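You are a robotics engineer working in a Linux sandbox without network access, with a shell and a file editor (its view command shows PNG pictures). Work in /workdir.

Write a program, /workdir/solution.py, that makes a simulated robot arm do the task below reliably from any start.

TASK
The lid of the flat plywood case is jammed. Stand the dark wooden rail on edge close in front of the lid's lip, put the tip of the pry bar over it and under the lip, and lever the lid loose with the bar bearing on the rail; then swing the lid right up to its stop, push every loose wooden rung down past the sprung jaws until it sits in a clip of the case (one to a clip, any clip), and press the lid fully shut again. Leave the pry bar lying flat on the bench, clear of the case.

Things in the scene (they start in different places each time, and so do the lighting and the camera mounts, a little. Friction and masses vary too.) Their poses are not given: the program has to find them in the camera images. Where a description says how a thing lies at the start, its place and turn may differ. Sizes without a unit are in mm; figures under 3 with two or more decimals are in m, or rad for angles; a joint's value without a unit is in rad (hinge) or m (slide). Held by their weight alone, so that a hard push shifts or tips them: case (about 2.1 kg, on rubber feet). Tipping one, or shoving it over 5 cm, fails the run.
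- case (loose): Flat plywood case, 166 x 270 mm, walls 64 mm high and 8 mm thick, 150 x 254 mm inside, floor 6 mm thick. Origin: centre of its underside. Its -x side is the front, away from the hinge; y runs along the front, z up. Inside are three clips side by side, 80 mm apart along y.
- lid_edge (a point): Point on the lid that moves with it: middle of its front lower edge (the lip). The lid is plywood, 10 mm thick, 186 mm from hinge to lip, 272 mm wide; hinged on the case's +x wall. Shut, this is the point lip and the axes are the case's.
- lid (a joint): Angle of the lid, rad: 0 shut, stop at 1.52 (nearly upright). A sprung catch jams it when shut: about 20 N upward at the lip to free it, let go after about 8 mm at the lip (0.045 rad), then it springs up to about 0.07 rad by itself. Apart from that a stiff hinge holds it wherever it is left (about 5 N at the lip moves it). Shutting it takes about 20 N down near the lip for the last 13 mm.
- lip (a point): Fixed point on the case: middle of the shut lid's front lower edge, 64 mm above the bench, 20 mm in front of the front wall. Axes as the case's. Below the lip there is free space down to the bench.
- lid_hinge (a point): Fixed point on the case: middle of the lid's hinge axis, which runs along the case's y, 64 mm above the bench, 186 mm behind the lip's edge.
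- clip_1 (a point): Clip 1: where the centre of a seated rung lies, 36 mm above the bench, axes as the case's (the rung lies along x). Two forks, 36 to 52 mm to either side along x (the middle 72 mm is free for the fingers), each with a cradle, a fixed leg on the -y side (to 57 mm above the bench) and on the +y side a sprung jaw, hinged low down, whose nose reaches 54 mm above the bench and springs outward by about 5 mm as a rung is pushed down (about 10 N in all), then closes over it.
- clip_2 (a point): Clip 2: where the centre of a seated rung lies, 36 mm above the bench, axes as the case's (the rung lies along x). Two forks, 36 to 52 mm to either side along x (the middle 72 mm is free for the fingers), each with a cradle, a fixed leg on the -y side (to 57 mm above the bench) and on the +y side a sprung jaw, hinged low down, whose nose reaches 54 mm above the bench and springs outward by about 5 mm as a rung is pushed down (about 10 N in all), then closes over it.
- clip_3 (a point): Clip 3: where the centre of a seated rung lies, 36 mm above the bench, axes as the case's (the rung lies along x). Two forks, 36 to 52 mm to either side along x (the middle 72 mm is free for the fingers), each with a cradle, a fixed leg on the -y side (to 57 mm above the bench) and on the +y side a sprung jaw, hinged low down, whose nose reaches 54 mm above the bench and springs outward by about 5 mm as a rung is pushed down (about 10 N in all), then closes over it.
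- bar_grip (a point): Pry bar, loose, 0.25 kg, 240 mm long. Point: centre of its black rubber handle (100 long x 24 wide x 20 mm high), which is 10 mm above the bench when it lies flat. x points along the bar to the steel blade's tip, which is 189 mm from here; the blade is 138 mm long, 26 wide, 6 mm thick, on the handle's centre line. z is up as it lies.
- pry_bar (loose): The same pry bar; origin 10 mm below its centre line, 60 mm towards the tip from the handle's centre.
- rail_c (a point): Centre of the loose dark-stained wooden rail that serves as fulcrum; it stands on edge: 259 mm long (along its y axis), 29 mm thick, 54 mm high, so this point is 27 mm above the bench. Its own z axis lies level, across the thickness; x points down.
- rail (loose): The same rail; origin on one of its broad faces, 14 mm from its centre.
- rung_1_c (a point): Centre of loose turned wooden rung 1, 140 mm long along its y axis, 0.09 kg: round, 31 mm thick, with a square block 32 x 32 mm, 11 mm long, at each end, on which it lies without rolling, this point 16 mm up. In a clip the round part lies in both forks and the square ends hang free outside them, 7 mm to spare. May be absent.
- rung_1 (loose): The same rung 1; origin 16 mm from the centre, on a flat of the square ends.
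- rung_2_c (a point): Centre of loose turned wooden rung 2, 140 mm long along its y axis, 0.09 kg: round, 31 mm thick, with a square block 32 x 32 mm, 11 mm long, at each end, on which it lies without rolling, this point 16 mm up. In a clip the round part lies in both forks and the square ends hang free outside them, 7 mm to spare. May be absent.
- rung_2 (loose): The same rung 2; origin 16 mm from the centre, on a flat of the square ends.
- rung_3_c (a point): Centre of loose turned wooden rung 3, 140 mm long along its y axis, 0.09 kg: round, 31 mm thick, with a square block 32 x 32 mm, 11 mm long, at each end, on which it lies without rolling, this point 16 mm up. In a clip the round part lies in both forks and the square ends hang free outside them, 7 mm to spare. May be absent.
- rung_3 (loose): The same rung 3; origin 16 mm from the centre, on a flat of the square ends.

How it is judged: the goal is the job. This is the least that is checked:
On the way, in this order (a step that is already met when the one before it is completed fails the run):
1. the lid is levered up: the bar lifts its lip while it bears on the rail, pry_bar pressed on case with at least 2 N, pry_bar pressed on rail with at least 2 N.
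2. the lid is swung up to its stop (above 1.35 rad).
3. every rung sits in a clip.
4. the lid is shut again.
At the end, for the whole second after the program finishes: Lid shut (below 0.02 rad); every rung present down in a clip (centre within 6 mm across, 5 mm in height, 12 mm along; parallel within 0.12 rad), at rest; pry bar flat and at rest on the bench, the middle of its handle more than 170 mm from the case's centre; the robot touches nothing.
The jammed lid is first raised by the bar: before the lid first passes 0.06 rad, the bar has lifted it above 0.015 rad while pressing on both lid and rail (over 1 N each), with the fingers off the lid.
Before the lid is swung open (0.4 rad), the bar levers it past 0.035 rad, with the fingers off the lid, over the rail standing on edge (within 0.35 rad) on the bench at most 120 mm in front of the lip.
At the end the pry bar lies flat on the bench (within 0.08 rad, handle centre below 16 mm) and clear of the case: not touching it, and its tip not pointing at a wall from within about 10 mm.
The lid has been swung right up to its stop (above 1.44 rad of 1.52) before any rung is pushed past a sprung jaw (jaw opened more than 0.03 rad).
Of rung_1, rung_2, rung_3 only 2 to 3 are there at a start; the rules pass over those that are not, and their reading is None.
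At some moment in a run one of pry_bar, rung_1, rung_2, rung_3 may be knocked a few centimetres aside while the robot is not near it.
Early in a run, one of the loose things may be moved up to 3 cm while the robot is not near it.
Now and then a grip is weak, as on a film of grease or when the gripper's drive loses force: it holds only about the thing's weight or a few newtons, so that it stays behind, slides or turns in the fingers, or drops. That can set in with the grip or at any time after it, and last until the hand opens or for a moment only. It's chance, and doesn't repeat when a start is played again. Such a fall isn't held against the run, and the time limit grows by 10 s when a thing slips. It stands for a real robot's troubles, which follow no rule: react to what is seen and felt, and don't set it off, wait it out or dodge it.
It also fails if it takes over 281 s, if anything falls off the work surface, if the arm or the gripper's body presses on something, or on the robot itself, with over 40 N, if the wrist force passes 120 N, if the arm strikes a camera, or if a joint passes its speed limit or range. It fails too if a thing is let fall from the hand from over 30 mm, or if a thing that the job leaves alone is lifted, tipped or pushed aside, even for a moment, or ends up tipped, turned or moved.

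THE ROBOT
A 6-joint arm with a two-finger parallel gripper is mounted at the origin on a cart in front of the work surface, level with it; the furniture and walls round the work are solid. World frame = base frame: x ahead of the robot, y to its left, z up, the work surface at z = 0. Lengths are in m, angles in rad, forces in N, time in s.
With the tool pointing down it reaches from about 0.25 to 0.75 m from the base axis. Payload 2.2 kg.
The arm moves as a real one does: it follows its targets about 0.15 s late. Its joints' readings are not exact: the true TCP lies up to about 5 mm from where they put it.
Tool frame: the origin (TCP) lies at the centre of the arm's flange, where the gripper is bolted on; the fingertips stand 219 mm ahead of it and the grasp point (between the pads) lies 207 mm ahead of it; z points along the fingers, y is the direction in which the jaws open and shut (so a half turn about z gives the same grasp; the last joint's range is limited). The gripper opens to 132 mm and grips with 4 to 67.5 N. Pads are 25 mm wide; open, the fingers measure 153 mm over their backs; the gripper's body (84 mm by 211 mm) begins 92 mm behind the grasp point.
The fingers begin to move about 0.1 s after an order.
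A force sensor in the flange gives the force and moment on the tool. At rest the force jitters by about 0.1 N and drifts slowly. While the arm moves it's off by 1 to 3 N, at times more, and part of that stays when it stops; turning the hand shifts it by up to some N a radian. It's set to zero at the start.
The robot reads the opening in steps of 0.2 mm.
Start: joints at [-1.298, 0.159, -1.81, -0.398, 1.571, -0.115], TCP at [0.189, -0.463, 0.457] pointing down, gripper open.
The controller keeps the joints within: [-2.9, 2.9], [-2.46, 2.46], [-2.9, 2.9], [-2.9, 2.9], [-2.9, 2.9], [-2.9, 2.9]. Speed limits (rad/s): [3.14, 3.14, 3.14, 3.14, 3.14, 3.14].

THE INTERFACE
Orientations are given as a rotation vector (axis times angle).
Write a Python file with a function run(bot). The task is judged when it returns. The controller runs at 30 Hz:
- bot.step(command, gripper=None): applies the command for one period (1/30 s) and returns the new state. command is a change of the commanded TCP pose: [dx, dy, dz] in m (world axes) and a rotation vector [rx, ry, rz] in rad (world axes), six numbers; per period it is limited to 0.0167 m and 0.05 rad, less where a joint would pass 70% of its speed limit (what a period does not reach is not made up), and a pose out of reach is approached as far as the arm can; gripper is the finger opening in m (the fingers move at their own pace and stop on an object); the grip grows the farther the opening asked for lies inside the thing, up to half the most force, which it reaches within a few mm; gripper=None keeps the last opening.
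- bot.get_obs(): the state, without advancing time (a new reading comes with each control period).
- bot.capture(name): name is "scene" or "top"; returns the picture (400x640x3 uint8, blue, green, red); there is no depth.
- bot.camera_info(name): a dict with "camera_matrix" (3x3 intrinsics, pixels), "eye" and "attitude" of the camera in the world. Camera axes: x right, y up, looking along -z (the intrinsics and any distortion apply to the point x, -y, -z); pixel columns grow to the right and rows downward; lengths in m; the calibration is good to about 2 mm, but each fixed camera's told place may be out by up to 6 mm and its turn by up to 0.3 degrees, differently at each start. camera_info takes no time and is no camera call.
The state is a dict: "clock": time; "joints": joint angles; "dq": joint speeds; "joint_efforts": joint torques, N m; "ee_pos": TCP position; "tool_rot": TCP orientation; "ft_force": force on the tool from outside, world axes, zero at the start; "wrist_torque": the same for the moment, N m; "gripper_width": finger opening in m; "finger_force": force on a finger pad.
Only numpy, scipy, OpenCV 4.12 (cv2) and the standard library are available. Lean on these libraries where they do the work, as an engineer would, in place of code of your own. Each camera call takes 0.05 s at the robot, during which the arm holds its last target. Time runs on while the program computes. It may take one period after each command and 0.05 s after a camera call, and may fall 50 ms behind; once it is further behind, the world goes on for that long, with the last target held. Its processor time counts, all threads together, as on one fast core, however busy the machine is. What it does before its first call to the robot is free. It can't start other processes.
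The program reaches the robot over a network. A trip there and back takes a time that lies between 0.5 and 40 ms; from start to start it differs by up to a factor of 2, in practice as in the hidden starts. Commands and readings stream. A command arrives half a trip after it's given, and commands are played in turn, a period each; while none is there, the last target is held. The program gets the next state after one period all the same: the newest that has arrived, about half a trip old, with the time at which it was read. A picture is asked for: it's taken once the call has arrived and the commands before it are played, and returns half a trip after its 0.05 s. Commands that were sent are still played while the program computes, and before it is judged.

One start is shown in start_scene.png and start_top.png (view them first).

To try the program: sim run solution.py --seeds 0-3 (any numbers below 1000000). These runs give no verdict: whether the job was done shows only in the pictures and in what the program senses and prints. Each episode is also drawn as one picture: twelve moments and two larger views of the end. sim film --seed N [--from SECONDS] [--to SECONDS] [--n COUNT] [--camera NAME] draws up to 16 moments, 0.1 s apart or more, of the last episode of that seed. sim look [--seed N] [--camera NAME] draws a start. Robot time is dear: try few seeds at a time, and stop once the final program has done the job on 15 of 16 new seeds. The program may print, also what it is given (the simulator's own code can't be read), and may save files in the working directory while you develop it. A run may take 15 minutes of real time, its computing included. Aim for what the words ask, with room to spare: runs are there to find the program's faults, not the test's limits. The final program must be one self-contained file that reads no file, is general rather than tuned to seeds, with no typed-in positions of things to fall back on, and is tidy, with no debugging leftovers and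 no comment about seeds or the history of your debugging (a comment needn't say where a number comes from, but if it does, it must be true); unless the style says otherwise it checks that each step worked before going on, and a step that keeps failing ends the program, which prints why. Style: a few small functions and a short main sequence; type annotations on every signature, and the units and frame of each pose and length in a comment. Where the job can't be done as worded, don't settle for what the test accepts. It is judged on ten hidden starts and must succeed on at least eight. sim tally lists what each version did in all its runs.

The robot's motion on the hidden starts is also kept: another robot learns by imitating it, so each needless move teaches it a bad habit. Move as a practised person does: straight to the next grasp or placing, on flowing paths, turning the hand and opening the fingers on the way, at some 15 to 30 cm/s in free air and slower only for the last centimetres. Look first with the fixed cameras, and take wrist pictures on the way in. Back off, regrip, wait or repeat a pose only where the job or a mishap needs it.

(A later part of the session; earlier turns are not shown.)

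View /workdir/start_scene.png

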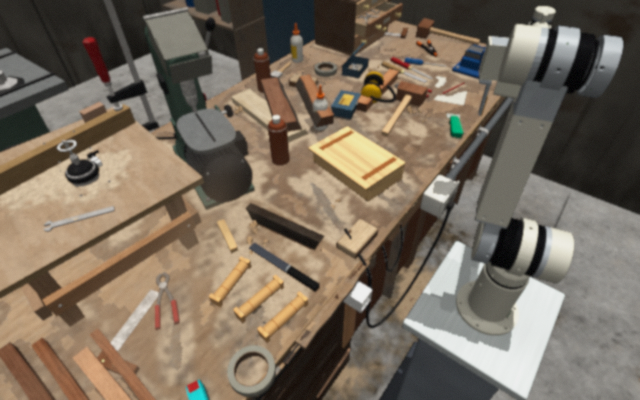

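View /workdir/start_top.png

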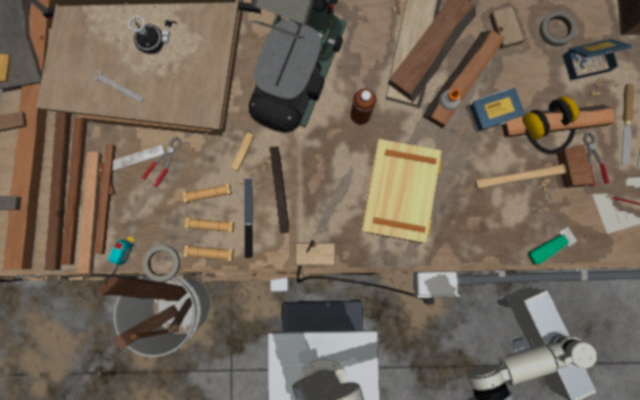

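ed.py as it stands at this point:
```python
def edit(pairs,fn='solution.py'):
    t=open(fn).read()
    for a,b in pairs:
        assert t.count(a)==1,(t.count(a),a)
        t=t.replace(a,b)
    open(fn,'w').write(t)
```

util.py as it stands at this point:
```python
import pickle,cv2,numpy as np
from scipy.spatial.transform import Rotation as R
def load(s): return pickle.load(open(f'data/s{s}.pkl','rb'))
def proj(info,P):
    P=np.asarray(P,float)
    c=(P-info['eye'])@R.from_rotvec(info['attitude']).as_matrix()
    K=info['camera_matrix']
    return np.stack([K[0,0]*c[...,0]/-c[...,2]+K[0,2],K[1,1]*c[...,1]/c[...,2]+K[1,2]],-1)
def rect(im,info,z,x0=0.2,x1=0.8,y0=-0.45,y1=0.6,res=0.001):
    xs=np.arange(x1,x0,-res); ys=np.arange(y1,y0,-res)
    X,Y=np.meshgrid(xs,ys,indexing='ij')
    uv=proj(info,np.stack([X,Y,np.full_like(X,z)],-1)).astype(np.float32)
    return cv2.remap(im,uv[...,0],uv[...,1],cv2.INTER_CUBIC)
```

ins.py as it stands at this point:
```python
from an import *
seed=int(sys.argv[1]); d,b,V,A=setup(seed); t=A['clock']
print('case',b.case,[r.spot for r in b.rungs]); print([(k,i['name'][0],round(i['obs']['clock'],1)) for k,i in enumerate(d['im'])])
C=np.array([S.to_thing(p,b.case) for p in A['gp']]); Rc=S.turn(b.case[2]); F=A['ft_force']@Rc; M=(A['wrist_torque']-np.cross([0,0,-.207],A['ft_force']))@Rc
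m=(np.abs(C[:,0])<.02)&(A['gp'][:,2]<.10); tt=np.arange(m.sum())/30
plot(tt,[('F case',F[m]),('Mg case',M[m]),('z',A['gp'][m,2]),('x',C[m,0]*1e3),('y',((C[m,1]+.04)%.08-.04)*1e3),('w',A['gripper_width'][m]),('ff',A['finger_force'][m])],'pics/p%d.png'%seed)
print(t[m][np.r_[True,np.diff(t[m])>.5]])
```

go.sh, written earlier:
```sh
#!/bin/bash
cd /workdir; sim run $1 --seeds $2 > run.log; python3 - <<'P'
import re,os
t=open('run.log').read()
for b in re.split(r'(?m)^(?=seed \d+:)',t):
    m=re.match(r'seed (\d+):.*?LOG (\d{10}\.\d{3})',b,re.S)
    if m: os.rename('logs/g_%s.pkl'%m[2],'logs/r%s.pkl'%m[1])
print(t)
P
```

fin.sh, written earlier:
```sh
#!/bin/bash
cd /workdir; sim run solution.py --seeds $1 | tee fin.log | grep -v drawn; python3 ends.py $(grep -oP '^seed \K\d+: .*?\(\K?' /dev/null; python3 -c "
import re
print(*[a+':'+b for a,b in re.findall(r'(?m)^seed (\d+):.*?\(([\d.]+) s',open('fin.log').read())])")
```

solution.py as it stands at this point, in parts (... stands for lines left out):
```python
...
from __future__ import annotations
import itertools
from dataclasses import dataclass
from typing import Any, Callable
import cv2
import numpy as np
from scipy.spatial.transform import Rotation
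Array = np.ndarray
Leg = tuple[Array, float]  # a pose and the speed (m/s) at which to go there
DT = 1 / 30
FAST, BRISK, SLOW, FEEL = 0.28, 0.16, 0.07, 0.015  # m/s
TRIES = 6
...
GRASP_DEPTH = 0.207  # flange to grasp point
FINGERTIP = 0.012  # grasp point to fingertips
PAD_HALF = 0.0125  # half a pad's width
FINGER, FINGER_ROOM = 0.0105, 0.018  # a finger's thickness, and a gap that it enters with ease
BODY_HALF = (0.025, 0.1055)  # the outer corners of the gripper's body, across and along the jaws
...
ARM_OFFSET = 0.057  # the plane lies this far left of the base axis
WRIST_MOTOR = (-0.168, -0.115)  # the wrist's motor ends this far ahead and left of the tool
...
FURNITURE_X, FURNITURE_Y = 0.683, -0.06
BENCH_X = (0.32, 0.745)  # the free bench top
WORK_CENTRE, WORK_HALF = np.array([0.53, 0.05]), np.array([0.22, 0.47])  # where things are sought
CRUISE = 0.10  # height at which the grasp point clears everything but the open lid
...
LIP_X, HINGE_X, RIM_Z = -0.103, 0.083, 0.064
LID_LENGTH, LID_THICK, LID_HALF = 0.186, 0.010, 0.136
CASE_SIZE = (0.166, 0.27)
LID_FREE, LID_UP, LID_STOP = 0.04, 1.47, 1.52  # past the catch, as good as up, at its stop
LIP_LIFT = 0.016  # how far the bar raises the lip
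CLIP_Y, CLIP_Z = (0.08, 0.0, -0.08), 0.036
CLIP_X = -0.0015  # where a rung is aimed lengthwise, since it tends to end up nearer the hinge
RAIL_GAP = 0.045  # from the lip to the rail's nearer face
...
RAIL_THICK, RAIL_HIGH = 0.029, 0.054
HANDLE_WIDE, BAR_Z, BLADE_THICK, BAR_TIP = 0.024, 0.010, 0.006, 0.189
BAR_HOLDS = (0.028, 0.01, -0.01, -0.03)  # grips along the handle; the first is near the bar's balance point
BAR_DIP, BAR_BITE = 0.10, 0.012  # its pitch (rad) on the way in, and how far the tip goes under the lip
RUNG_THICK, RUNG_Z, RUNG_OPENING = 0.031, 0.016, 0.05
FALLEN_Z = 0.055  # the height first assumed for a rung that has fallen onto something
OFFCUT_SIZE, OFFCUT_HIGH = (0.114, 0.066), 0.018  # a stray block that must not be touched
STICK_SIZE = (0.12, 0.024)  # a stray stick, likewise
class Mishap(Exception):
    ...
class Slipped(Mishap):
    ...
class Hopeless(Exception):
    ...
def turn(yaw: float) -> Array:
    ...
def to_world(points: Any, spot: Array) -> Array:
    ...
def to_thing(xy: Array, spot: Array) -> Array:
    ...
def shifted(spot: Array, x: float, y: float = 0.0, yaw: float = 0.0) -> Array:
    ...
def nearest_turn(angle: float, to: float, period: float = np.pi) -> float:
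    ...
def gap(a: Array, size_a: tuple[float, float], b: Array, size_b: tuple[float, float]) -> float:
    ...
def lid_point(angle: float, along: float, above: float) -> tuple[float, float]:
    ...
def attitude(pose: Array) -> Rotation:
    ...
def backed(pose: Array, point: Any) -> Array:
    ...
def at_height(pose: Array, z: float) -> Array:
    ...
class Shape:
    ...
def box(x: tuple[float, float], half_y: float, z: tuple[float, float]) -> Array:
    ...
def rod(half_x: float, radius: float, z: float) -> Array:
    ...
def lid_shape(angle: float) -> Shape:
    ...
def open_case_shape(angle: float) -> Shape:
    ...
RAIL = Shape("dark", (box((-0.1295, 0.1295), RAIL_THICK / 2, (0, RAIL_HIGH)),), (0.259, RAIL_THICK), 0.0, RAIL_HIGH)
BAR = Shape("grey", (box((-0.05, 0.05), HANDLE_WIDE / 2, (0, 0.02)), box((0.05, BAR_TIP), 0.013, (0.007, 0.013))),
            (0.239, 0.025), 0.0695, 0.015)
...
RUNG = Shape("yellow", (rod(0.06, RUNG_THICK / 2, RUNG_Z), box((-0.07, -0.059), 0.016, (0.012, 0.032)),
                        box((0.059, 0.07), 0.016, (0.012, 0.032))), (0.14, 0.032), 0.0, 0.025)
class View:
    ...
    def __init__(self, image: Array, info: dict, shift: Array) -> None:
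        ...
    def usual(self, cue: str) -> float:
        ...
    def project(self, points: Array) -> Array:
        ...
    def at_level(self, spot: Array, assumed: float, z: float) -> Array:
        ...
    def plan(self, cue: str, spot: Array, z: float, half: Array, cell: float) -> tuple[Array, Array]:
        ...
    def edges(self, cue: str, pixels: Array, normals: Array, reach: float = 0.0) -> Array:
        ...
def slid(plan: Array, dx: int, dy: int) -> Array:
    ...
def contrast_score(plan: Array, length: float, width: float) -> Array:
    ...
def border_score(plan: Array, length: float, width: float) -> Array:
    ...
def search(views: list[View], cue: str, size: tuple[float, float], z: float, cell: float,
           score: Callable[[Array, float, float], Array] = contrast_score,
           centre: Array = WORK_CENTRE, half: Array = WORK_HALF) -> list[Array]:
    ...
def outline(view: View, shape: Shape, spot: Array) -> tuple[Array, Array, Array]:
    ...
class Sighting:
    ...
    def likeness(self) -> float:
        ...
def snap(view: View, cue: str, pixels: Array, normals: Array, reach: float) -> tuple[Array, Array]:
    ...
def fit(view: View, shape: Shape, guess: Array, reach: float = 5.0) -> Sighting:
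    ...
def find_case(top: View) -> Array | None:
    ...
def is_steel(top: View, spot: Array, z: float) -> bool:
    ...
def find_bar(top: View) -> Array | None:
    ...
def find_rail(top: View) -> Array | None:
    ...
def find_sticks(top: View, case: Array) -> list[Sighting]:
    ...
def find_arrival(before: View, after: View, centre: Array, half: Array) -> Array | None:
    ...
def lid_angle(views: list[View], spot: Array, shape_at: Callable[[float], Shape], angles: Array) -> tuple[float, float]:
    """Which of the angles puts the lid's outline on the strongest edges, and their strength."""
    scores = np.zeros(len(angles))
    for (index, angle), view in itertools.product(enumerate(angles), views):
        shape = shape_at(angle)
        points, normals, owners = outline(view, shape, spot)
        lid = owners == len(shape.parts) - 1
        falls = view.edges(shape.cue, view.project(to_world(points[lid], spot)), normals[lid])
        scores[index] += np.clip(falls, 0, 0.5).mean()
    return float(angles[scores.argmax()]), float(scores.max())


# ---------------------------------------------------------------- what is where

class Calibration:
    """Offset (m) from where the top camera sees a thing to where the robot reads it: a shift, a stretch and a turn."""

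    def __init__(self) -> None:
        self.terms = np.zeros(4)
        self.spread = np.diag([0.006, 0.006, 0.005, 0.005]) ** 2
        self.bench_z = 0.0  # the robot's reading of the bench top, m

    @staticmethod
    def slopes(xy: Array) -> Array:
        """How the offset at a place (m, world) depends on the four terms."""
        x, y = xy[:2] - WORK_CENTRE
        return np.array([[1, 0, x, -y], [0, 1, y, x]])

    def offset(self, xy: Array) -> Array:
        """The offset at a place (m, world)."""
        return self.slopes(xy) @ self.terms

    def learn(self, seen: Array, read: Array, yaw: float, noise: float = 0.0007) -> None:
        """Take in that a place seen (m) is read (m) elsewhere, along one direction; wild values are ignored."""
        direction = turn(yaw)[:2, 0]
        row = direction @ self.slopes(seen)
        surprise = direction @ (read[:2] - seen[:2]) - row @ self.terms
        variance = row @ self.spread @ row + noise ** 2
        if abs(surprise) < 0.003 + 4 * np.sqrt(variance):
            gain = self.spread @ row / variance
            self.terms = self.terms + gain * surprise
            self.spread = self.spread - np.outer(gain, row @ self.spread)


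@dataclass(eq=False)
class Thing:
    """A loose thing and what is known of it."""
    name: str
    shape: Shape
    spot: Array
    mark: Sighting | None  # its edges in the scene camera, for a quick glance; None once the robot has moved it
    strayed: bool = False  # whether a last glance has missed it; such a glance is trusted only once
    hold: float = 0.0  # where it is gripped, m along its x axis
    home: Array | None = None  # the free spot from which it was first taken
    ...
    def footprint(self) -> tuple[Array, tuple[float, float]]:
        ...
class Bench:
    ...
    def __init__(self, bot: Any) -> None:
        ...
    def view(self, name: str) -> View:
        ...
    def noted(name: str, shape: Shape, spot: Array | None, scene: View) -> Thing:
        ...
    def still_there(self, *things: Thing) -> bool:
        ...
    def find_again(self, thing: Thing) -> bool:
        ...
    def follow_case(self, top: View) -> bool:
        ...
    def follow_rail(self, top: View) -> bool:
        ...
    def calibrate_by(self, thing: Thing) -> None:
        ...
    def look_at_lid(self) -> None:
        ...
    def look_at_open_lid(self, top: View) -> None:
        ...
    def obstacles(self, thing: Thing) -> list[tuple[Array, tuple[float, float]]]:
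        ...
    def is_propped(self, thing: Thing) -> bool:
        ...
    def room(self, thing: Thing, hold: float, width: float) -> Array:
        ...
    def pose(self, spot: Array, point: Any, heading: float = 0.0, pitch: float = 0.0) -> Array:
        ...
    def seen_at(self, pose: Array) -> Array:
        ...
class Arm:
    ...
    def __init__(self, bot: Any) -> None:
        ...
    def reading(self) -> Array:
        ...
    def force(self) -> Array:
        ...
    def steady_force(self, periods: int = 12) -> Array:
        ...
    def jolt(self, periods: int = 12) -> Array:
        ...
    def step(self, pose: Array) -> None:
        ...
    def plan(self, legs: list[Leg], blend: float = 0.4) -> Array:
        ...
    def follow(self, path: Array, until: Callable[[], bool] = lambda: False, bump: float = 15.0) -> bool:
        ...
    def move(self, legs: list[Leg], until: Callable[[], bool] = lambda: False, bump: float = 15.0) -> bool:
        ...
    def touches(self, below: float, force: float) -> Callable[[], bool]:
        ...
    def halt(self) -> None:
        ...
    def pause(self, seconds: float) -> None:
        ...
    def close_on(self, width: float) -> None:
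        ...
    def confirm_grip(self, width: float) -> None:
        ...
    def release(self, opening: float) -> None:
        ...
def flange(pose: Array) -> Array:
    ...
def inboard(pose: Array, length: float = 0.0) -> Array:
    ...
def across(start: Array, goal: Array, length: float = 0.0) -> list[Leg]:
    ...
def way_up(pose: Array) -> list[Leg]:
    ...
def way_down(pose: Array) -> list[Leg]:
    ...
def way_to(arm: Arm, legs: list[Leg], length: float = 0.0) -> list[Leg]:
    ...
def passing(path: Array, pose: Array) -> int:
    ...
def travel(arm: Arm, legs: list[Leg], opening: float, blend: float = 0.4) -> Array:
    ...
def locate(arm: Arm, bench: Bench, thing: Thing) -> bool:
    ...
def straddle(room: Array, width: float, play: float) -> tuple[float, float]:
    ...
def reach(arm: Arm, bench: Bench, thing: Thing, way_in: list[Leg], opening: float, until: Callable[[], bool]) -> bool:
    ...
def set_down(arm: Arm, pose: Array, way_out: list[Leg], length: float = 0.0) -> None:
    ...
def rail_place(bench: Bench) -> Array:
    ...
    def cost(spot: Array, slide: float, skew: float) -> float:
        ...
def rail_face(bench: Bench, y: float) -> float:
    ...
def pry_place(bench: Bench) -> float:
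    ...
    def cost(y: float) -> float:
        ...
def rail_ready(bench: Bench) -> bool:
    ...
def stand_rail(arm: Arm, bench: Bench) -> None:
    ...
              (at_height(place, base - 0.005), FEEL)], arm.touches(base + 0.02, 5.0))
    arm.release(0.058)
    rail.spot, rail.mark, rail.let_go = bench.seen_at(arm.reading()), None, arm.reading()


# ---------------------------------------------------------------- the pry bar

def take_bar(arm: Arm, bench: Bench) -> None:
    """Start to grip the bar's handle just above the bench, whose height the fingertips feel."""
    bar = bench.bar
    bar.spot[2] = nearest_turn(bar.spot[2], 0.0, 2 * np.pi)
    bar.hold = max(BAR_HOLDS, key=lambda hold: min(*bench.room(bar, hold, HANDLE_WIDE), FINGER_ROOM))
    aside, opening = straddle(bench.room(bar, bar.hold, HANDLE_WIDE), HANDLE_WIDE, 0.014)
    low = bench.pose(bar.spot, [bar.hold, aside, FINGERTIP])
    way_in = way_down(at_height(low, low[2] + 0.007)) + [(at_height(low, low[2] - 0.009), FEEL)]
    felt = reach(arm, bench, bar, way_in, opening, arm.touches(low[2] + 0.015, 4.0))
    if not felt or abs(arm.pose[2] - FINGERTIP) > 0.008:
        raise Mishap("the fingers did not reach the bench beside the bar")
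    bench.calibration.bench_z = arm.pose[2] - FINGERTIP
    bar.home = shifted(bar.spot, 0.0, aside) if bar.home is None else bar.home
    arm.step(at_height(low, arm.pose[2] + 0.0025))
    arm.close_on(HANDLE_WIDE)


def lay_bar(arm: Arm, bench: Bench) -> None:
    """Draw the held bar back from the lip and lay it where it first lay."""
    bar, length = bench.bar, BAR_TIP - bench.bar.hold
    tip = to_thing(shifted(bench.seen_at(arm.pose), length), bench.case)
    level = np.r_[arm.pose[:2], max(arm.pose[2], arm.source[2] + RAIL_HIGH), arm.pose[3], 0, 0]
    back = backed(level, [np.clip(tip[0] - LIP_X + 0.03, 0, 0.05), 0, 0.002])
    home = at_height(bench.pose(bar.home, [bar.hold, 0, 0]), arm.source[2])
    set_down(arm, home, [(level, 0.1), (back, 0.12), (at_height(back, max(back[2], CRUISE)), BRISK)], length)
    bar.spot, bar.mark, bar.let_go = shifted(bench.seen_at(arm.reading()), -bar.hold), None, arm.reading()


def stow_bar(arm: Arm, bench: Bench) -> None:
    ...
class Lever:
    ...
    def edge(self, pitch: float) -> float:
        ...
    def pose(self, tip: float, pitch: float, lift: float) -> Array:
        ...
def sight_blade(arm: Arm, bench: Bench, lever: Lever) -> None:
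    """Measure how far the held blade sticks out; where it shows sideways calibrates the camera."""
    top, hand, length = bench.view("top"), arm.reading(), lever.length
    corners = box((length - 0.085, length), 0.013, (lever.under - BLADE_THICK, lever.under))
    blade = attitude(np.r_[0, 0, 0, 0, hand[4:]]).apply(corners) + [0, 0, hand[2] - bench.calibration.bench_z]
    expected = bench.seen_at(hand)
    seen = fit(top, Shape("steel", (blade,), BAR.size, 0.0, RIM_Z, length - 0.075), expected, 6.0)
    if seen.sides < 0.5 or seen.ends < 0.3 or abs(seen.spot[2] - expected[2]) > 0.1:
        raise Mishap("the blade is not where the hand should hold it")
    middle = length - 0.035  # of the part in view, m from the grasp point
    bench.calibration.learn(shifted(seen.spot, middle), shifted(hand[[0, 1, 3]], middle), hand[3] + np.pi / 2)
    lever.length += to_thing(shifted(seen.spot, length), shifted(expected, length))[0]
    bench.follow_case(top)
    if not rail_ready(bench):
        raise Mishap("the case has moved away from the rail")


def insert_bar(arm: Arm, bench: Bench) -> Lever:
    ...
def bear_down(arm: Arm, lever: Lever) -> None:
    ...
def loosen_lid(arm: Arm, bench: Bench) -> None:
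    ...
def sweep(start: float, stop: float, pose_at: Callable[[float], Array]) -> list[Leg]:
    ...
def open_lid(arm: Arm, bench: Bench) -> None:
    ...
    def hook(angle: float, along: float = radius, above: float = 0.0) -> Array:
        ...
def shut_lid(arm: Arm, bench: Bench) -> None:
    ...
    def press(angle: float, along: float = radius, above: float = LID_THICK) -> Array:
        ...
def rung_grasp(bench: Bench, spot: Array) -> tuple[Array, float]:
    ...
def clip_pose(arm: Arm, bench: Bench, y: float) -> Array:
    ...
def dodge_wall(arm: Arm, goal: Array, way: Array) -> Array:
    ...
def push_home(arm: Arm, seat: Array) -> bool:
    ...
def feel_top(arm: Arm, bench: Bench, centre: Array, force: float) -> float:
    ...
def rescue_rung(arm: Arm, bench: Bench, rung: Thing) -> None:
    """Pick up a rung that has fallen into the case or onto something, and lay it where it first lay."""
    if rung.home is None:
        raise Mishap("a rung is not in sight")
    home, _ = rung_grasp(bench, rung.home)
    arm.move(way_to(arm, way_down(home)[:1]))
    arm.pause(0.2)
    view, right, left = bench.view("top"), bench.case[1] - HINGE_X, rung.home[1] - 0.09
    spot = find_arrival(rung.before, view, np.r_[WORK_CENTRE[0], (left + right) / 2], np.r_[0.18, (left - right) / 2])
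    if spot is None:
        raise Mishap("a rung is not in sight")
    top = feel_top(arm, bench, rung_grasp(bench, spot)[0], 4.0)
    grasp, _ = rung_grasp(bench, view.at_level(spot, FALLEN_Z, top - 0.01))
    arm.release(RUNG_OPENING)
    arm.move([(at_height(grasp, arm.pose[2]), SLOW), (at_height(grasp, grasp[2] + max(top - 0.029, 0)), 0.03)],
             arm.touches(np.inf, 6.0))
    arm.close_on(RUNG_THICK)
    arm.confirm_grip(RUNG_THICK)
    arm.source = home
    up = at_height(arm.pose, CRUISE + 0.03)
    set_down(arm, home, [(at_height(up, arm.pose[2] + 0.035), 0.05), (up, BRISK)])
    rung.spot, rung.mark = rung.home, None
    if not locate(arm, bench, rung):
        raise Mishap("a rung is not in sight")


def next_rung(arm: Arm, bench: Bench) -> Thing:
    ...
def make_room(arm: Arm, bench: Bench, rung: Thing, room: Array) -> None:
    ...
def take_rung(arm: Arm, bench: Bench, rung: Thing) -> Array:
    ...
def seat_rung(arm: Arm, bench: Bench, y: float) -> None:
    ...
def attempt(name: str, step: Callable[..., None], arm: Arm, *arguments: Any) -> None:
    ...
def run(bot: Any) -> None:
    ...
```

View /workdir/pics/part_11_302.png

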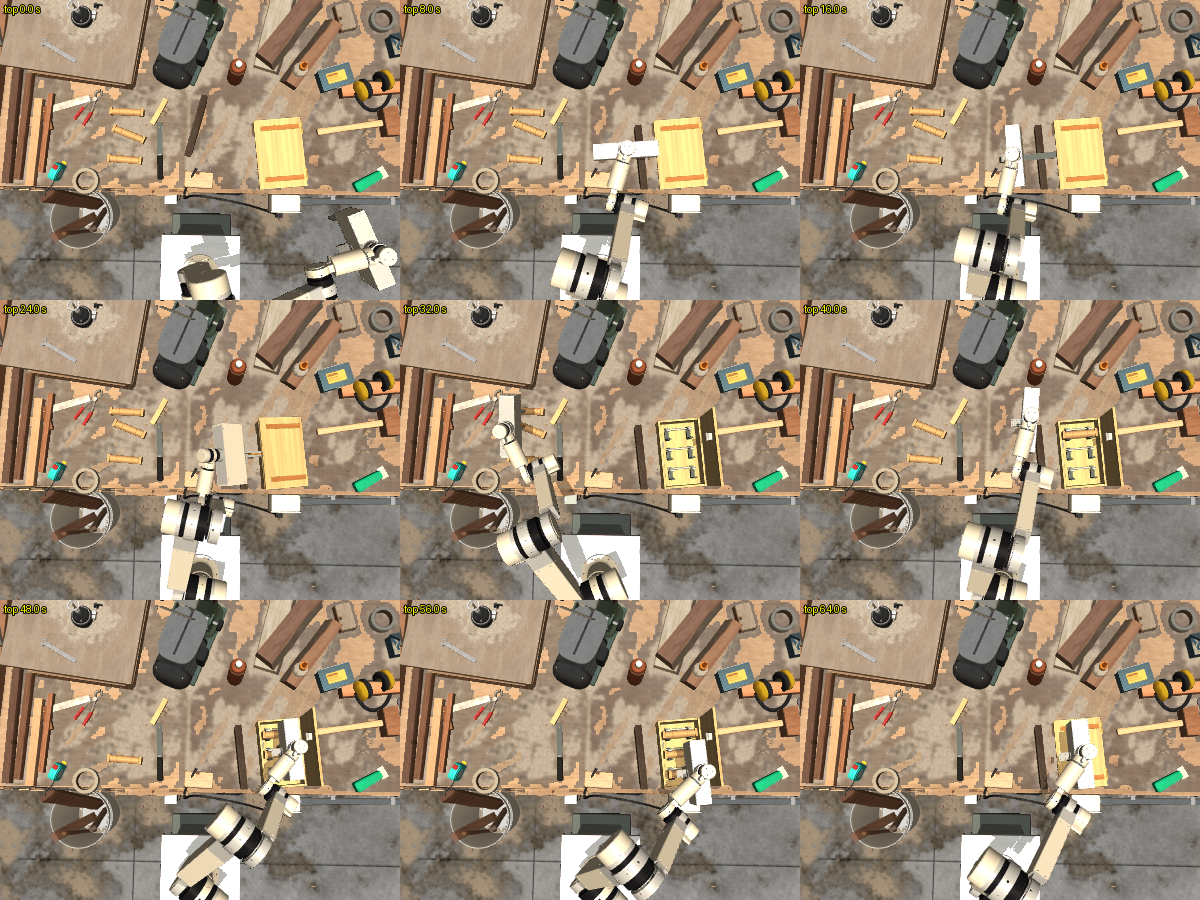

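```bash
cd /workdir && python3 - <<'E'
from ed import edit
edit([
("""def take_bar(arm: Arm, bench: Bench) -> None:
""","""def bar_place(bench: Bench, spot: Array) -> Array:
    \"\"\"The spot at which to lay the bar down: at or next to a given one, with some room round it.\"\"\"
    def room(place: Array) -> float:
        \"\"\"The bar's clearance (m) at a spot, as far as it matters.\"\"\"
        return min(0.015, *(gap(shifted(place, BAR.middle), BAR.size, *other) for other in bench.obstacles(bench.bar)))

    return max((shifted(spot, x, y) for x in (0.0, -0.012) for y in (0.0, -0.008, 0.008)), key=room)


def take_bar(arm: Arm, bench: Bench) -> None:
"""),
("bar.home = shifted(bar.spot, 0.0, aside) if bar.home is None else bar.home","bar.home = bar_place(bench, shifted(bar.spot, 0.0, aside)) if bar.home is None else bar.home"),
("""    lever.length += to_thing(shifted(seen.spot, length), shifted(expected, length))[0]
""","""    lever.length += to_thing(shifted(seen.spot, length), shifted(expected, length))[0]
    bench.bar.hold = BAR_TIP - lever.length
"""),
("    home: Array | None = None  # the free spot from which it was first taken","    home: Array | None = None  # a free spot to lay it on, about where it was first taken"),
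("lay it where it first lay.\"\"\"\n    bar, length","lay it on its free spot.\"\"\"\n    bar, length"),
])
E
python3 - <<'E'
from util import *
import solution as S
np.set_printoptions(precision=1,suppress=True,linewidth=200)
class B:
    def __init__(s,d): s.d=d
    def capture(s,n): return s.d[n][0]
    def camera_info(s,n): return s.d[n+'_info']
for s in range(48):
    if s==10: continue
    b=S.Bench(B(load(s))); b.rail.spot=S.rail_place(b); p=S.bar_place(b,b.bar.spot); g=lambda p:min(S.gap(S.shifted(p,S.BAR.middle),S.BAR.size,*o) for o in b.obstacles(b.bar))*1e3
    if g(b.bar.spot)<15: print(s,'%.1f -> %.1f'%(g(b.bar.spot),g(p)),S.to_thing(p,b.bar.spot)*1e3,'%.3f'%p[0])
E
awk 'length>120' solution.py; ./fin.sh 304-307
```

View /workdir/pics/a.png

```text
13 -0.3 -> 12.3 [-12.  -8.] 0.494
15 8.6 -> 15.7 [ 0. -8.] 0.412
21 14.0 -> 22.0 [-0.  8.] 0.487
22 3.9 -> 11.9 [0. 8.] 0.371
31 10.8 -> 17.6 [-0. -8.] 0.433
seed 304: ran (49.98 s, 0.31 s of it while the program computed)
  peaks (forces smoothed over 0.04 s; joint_speed as a share of its limit): {'wrist_N': 45.64, 'joint_speed': 0.36}
seed 305: ran (49.26 s, 0.32 s of it while the program computed)
  peaks (forces smoothed over 0.04 s; joint_speed as a share of its limit): {'wrist_N': 43.72, 'joint_speed': 0.45}
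seed 306: ran (60.29 s, 0.48 s of it while the program computed)
  peaks (forces smoothed over 0.04 s; joint_speed as a share of its limit): {'wrist_N': 47.52, 'joint_speed': 0.39}
seed 307: ran (101.58 s, 0.81 s of it while the program computed)
  peaks (forces smoothed over 0.04 s; joint_speed as a share of its limit): {'wrist_N': 48.52, 'joint_speed': 0.44}
  printed:
    seating a rung: the rung is not down in its clip
    seating a rung: the fingers got no firm hold
    seating a rung: the fingers got no firm hold
    seating a rung: the fingers got no firm hold
    seating a rung: the fingers got no firm hold
    seating a rung: the fingers got no firm hold
    stopped: seating a rung failed 6 times
4 run
```

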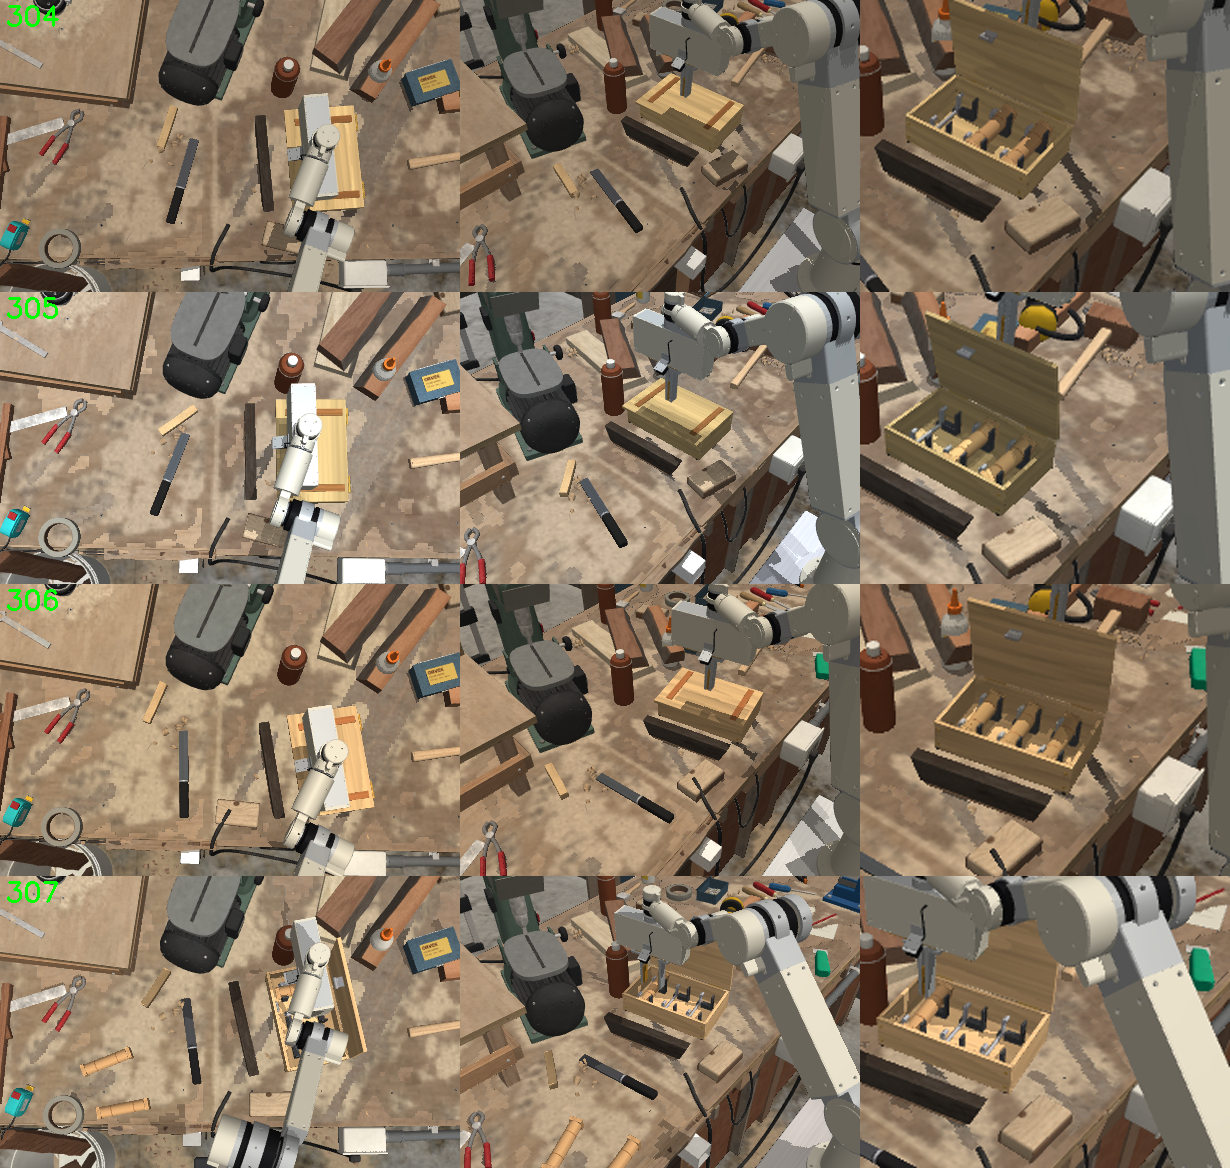

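```bash
cd /workdir && sim film --seed 307 --from 31 --to 50 --n 16 --camera scene; cat > f1.py <<'E'
import sys; sys.path.insert(0,'/workdir')
import numpy as np, solution as S, rec
np.set_printoptions(precision=4,suppress=True,linewidth=200)
S.TRIES=2
PH,FT=S.push_home,S.feel_top
def ph(arm,seat):
    r=PH(arm,seat); print('push',r,seat,arm.reading()-seat,arm.state['clock']); return r
def ft(*a):
    r=FT(*a); print('feel',r,a[2]); return r
S.push_home,S.feel_top=ph,ft
def run(bot): rec.wrap(S.run,bot)
E
cp pics/$(ls -t pics | head -1) pics/b.png; ./go.sh f1.py 307; python3 ins.py 307
```

View /workdir/pics/b.png

View /workdir/pics/p307.png

```text
picture: /workdir/pics/part_16_307.png
seed 307: ran (51.61 s, 0.47 s of it while the program computed)
  peaks (forces smoothed over 0.04 s; joint_speed as a share of its limit): {'wrist_N': 48.36, 'joint_speed': 0.43}
  printed:
    push False [ 0.6904 -0.1676  0.0372 -1.3699  0.      0.    ] [ 0.0088 -0.0046  0.0284 -0.0006 -0.0192  0.0338] 32.3417
    feel 0.05828063121272892 [ 0.6903 -0.1672  0.0327 -1.3699  0.      0.    ]
    seating a rung: the rung is not down in its clip
    feel 0.060716471113208464 [ 0.6912 -0.1713  0.0137 -1.309   0.      0.    ]
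    seating a rung: the fingers got no firm hold
    stopped: seating a rung failed 2 times
    LOG 1799223246.262
seed 307 drawn, picture: /workdir/pics/film_82_307.png
1 run

case [ 0.5998 -0.1732 -1.3698] [array([ 0.5053,  0.362 , -1.1983]), array([ 0.3785,  0.3165, -1.3999]), array([0.6198, 0.3146, 1.2228])]
[(0, 't', 0.1), (1, 's', 0.1), (2, 's', 0.5), (3, 's', 2.9), (4, 't', 4.0), (5, 's', 6.5), (6, 's', 7.7), (7, 't', 9.6), (8, 't', 12.4), (9, 't', 18.9), (10, 's', 19.0), (11, 't', 24.2), (12, 's', 24.3), (13, 's', 26.6), (14, 't', 27.9), (15, 's', 37.9), (16, 's', 38.0), (17, 's', 38.1), (18, 's', 38.1), (19, 't', 38.2), (20, 't', 40.8), (21, 't', 42.0)]
[31.0417 35.1083 46.125 ]
```

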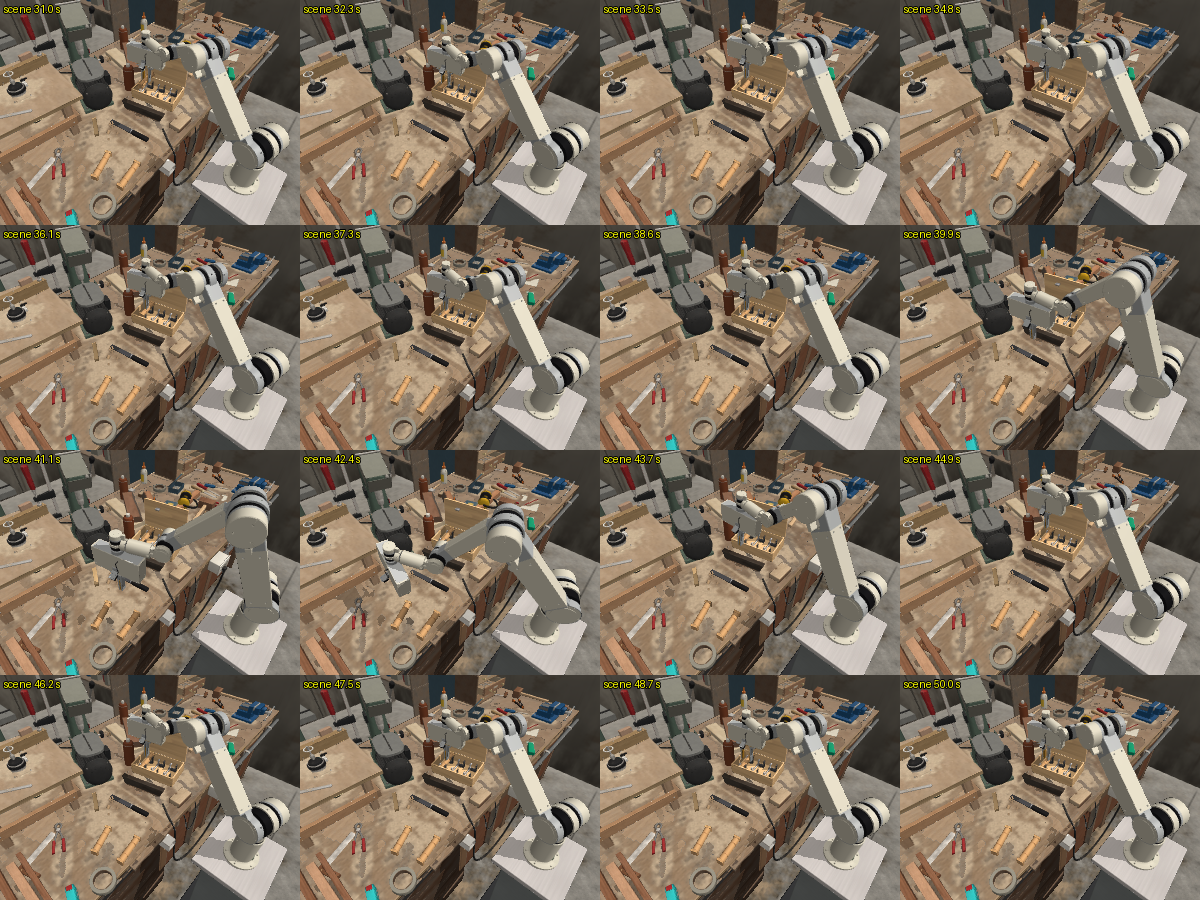

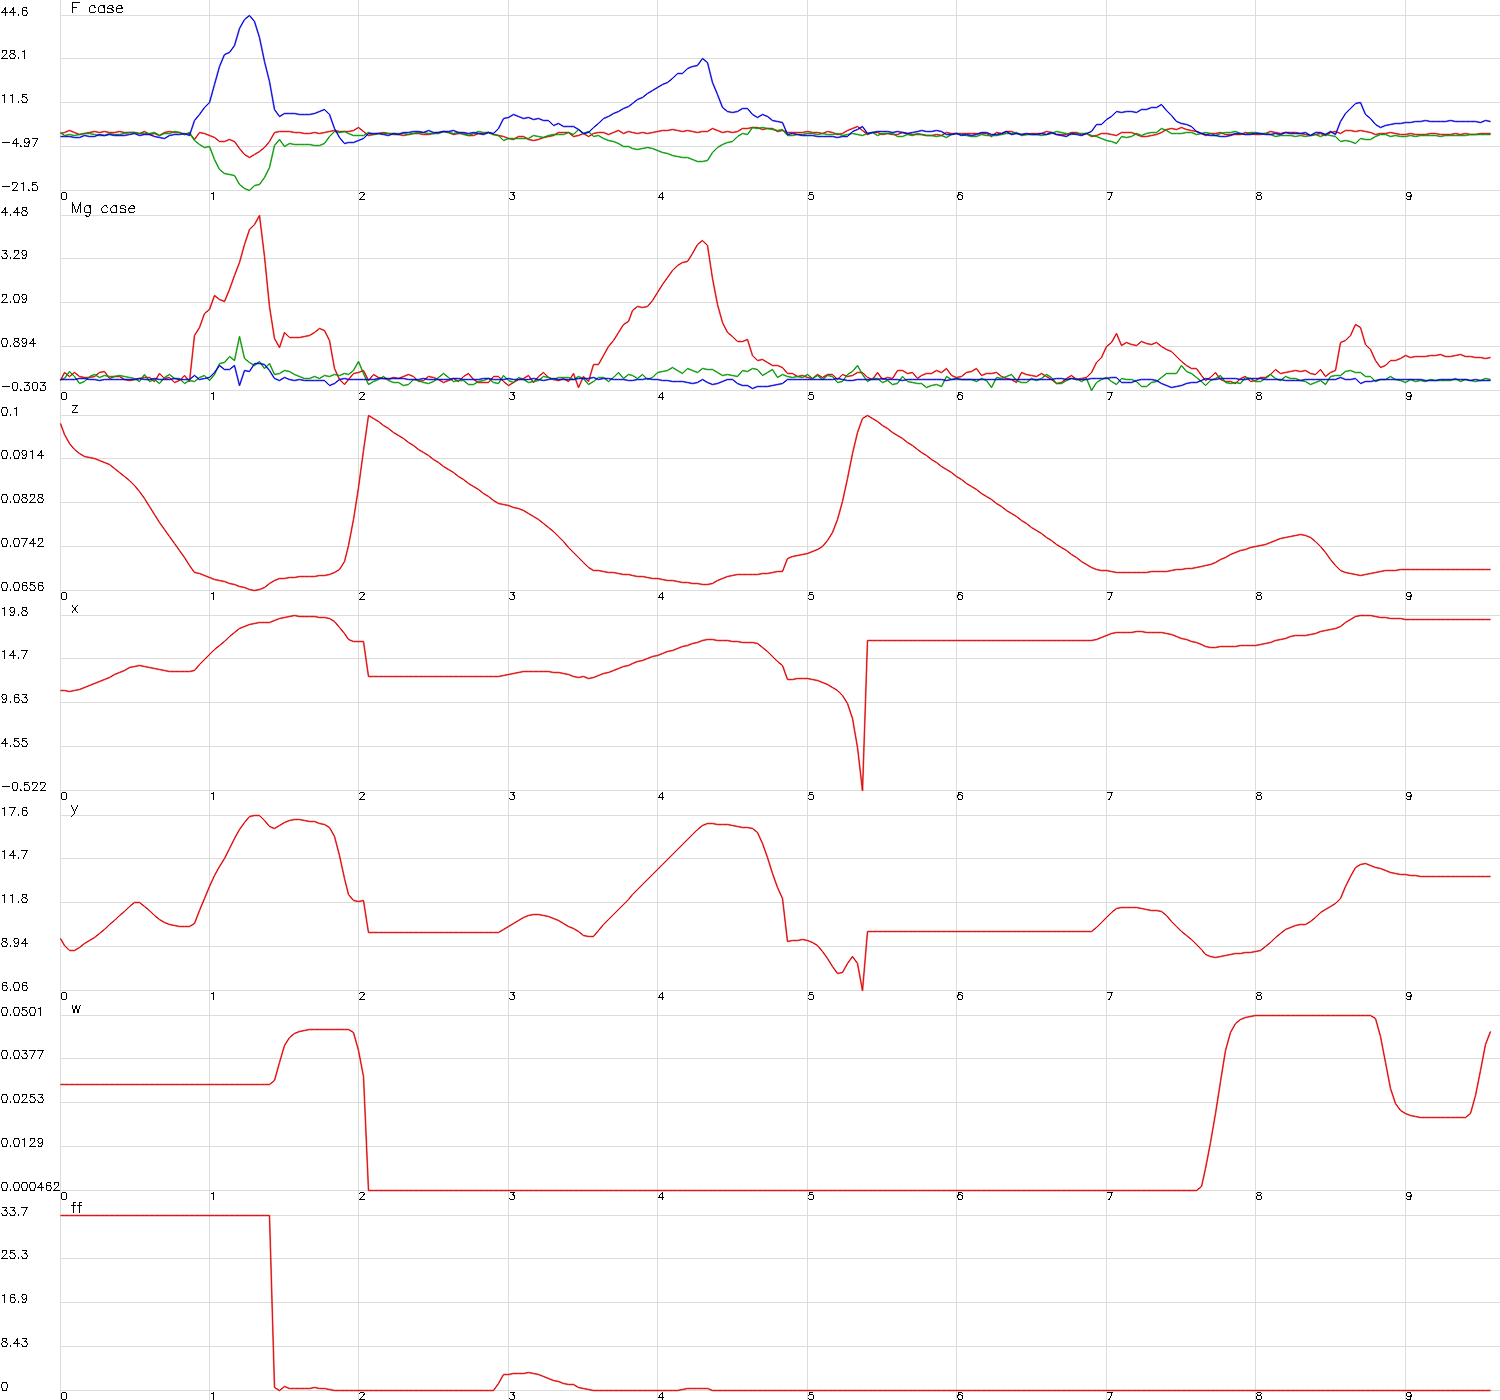

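```bash
cd /workdir && python3 kin.py; cat > t17.py <<'E'
from util import *
import solution as S
np.set_printoptions(precision=3,suppress=True,linewidth=200)
from scipy.optimize import least_squares
caps=[];cases=[]
for s in range(48):
    d=load(s); uv=[]
    for n in ('top','scene'):
        c=proj(d[n+'_info'],[.797,-.128,.165]).astype(int); p=d[n][0][c[1]-9:c[1]+10,c[0]-9:c[0]+10,0].astype(float); w=np.clip(p-.8*p.max(),0,None); Y,X=np.mgrid[-9:10,-9:10]; uv.append(c+[(w*X).sum()/w.sum(),(w*Y).sum()/w.sum()])
    caps.append(least_squares(lambda P:np.r_[proj(d['top_info'],P)-uv[0],proj(d['scene_info'],P)-uv[1]],[.8,-.13,.16]).x)
    cases.append(S.find_case(S.View(d['top'][0],d['top_info'],np.zeros(3))))
caps=np.array(caps); cases=np.array(cases); print(np.median(caps,0),caps.std(0)); print(cases.min(0),cases.max(0))
C=np.median(caps,0)
def clear(case,lean):
    pose=np.r_[S.to_world([0,.08,.037],case),case[2],0,lean*np.sign(np.sin(case[2]))]; Rm=S.attitude(pose); up=-Rm.apply([0,0,1])
    j5=pose[:3]+.247*up; a=np.arctan2(j5[1],j5[0])-np.arcsin(.057/np.hypot(*j5[:2])); left=np.array([-np.sin(a),np.cos(a),0]); link=np.cross(left,up); link/=np.linalg.norm(link); n=np.cross(link,left)
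    th=np.arange(24)*np.pi/12; P=np.array([j5-.168*link-left*l+.042*(np.cos(t)*link+np.sin(t)*n) for l in (.04,.08,.115) for t in th])
    q=np.c_[S.to_thing(P,case),P[:,2]]; x=S.HINGE_X-(q[:,2]-.064)*.051
    dl=np.linalg.norm(np.c_[np.maximum(x-q[:,0],0),np.maximum(np.abs(q[:,1])-.136,0),np.maximum(q[:,2]-.25,0)],axis=1).min()
    B=pose[:3]+Rm.apply([(x,y,z) for x in np.linspace(-.027,.027,5) for y in np.linspace(-.1055,.1055,30) for z in (-.092,-.11,-.13)])
    db=np.hypot(np.maximum(np.linalg.norm(B[:,:2]-C[:2],axis=1)-.03,0),np.maximum(B[:,2]-.165,0)).min()
    return dl,db
for c in list(cases)+[np.array([x,y,w]) for x in (.57,.605) for y in (-.165,-.2) for w in (-1.35,-1.5,-1.65,-1.8)]:
    g=S.gap(S.shifted(c,0,.08),(.05,.211),np.r_[C[:2],c[2]],(.06,.06))
    if g<.05: print(c,'gap %.3f'%g,'lid,bottle:',*[np.array(clear(c,l)) for l in (.13,0,-.25,-.42)])
E
python3 t17.py
```

```text
[0.2472 0.3709 0.2933 0.1677 0.0428 0.0572 0.    ] 1.782068936861947e-11
[ 0.799 -0.129  0.181] [0.005 0.004 0.007]
[ 0.472 -0.317 -1.817] [ 0.593 -0.165 -1.332]
[ 0.565 -0.165 -1.346] gap 0.021 lid,bottle: [0.045 0.005] [0.043 0.021] [0.047 0.047] [0.068 0.067]
[ 0.566 -0.176 -1.681] gap 0.017 lid,bottle: [0.011 0.021] [0.    0.031] [0.    0.051] [0.026 0.069]
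[ 0.563 -0.258 -1.436] gap 0.041 lid,bottle: [0.052 0.055] [0.051 0.065] [0.056 0.084] [0.076 0.101]
[ 0.568 -0.185 -1.734] gap 0.037 lid,bottle: [0.012 0.038] [0.    0.043] [0.    0.058] [0.023 0.073]
[ 0.545 -0.203 -1.388] gap 0.048 lid,bottle: [0.049 0.032] [0.048 0.048] [0.053 0.074] [0.073 0.095]
[ 0.564 -0.213 -1.568] gap 0.028 lid,bottle: [0.027 0.035] [0.023 0.045] [0.023 0.064] [0.047 0.081]
[ 0.564 -0.287 -1.346] gap 0.049 lid,bottle: [0.07  0.068] [0.071 0.079] [0.078 0.099] [0.096 0.116]
[ 0.54  -0.198 -1.47 ] gap 0.049 lid,bottle: [0.038 0.035] [0.035 0.051] [0.038 0.076] [0.06  0.097]
[ 0.552 -0.251 -1.407] gap 0.048 lid,bottle: [0.056 0.051] [0.055 0.064] [0.061 0.087] [0.08  0.106]
[ 0.593 -0.242 -1.473] gap 0.037 lid,bottle: [0.042 0.037] [0.039 0.042] [0.043 0.056] [0.064 0.071]
[ 0.59  -0.21  -1.417] gap 0.004 lid,bottle: [0.043 0.   ] [0.041 0.009] [0.045 0.033] [0.066 0.053]
[ 0.57  -0.165 -1.35 ] gap 0.016 lid,bottle: [0.044 0.   ] [0.042 0.016] [0.046 0.042] [0.067 0.063]
[ 0.57  -0.165 -1.5  ] gap 0.016 lid,bottle: [0.025 0.   ] [0.021 0.016] [0.022 0.042] [0.045 0.062]
[ 0.57  -0.165 -1.65 ] gap 0.010 lid,bottle: [0.012 0.006] [0.001 0.018] [0.    0.041] [0.027 0.061]
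[ 0.57  -0.165 -1.8  ] gap 0.032 lid,bottle: [0.012 0.031] [0.    0.037] [0.    0.052] [0.013 0.067]
[ 0.57 -0.2  -1.35] gap 0.024 lid,bottle: [0.051 0.008] [0.051 0.024] [0.055 0.05 ] [0.076 0.07 ]
[ 0.57 -0.2  -1.5 ] gap 0.018 lid,bottle: [0.032 0.012] [0.029 0.025] [0.03  0.049] [0.053 0.069]
[ 0.57 -0.2  -1.65] gap 0.033 lid,bottle: [0.015 0.035] [0.008 0.042] [0.006 0.058] [0.033 0.074]
[ 0.605 -0.165 -1.35 ] gap -0.018 lid,bottle: [0.042 0.   ] [0.04 0.  ] [0.043 0.008] [0.064 0.029]
[ 0.605 -0.165 -1.5  ] gap -0.019 lid,bottle: [0.023 0.   ] [0.018 0.   ] [0.018 0.007] [0.042 0.028]
[ 0.605 -0.165 -1.65 ] gap -0.004 lid,bottle: [0.011 0.   ] [0. 0.] [0.    0.009] [0.025 0.027]
[ 0.605 -0.165 -1.8  ] gap 0.024 lid,bottle: [0.012 0.022] [0.    0.022] [0.    0.026] [0.011 0.037]
[ 0.605 -0.2   -1.35 ] gap -0.011 lid,bottle: [0.049 0.   ] [0.048 0.   ] [0.052 0.015] [0.072 0.036]
[ 0.605 -0.2   -1.5  ] gap 0.002 lid,bottle: [0.03 0.  ] [0.026 0.002] [0.027 0.019] [0.05  0.037]
[ 0.605 -0.2   -1.65 ] gap 0.031 lid,bottle: [0.013 0.029] [0.005 0.029] [0.003 0.035] [0.03  0.047]
```

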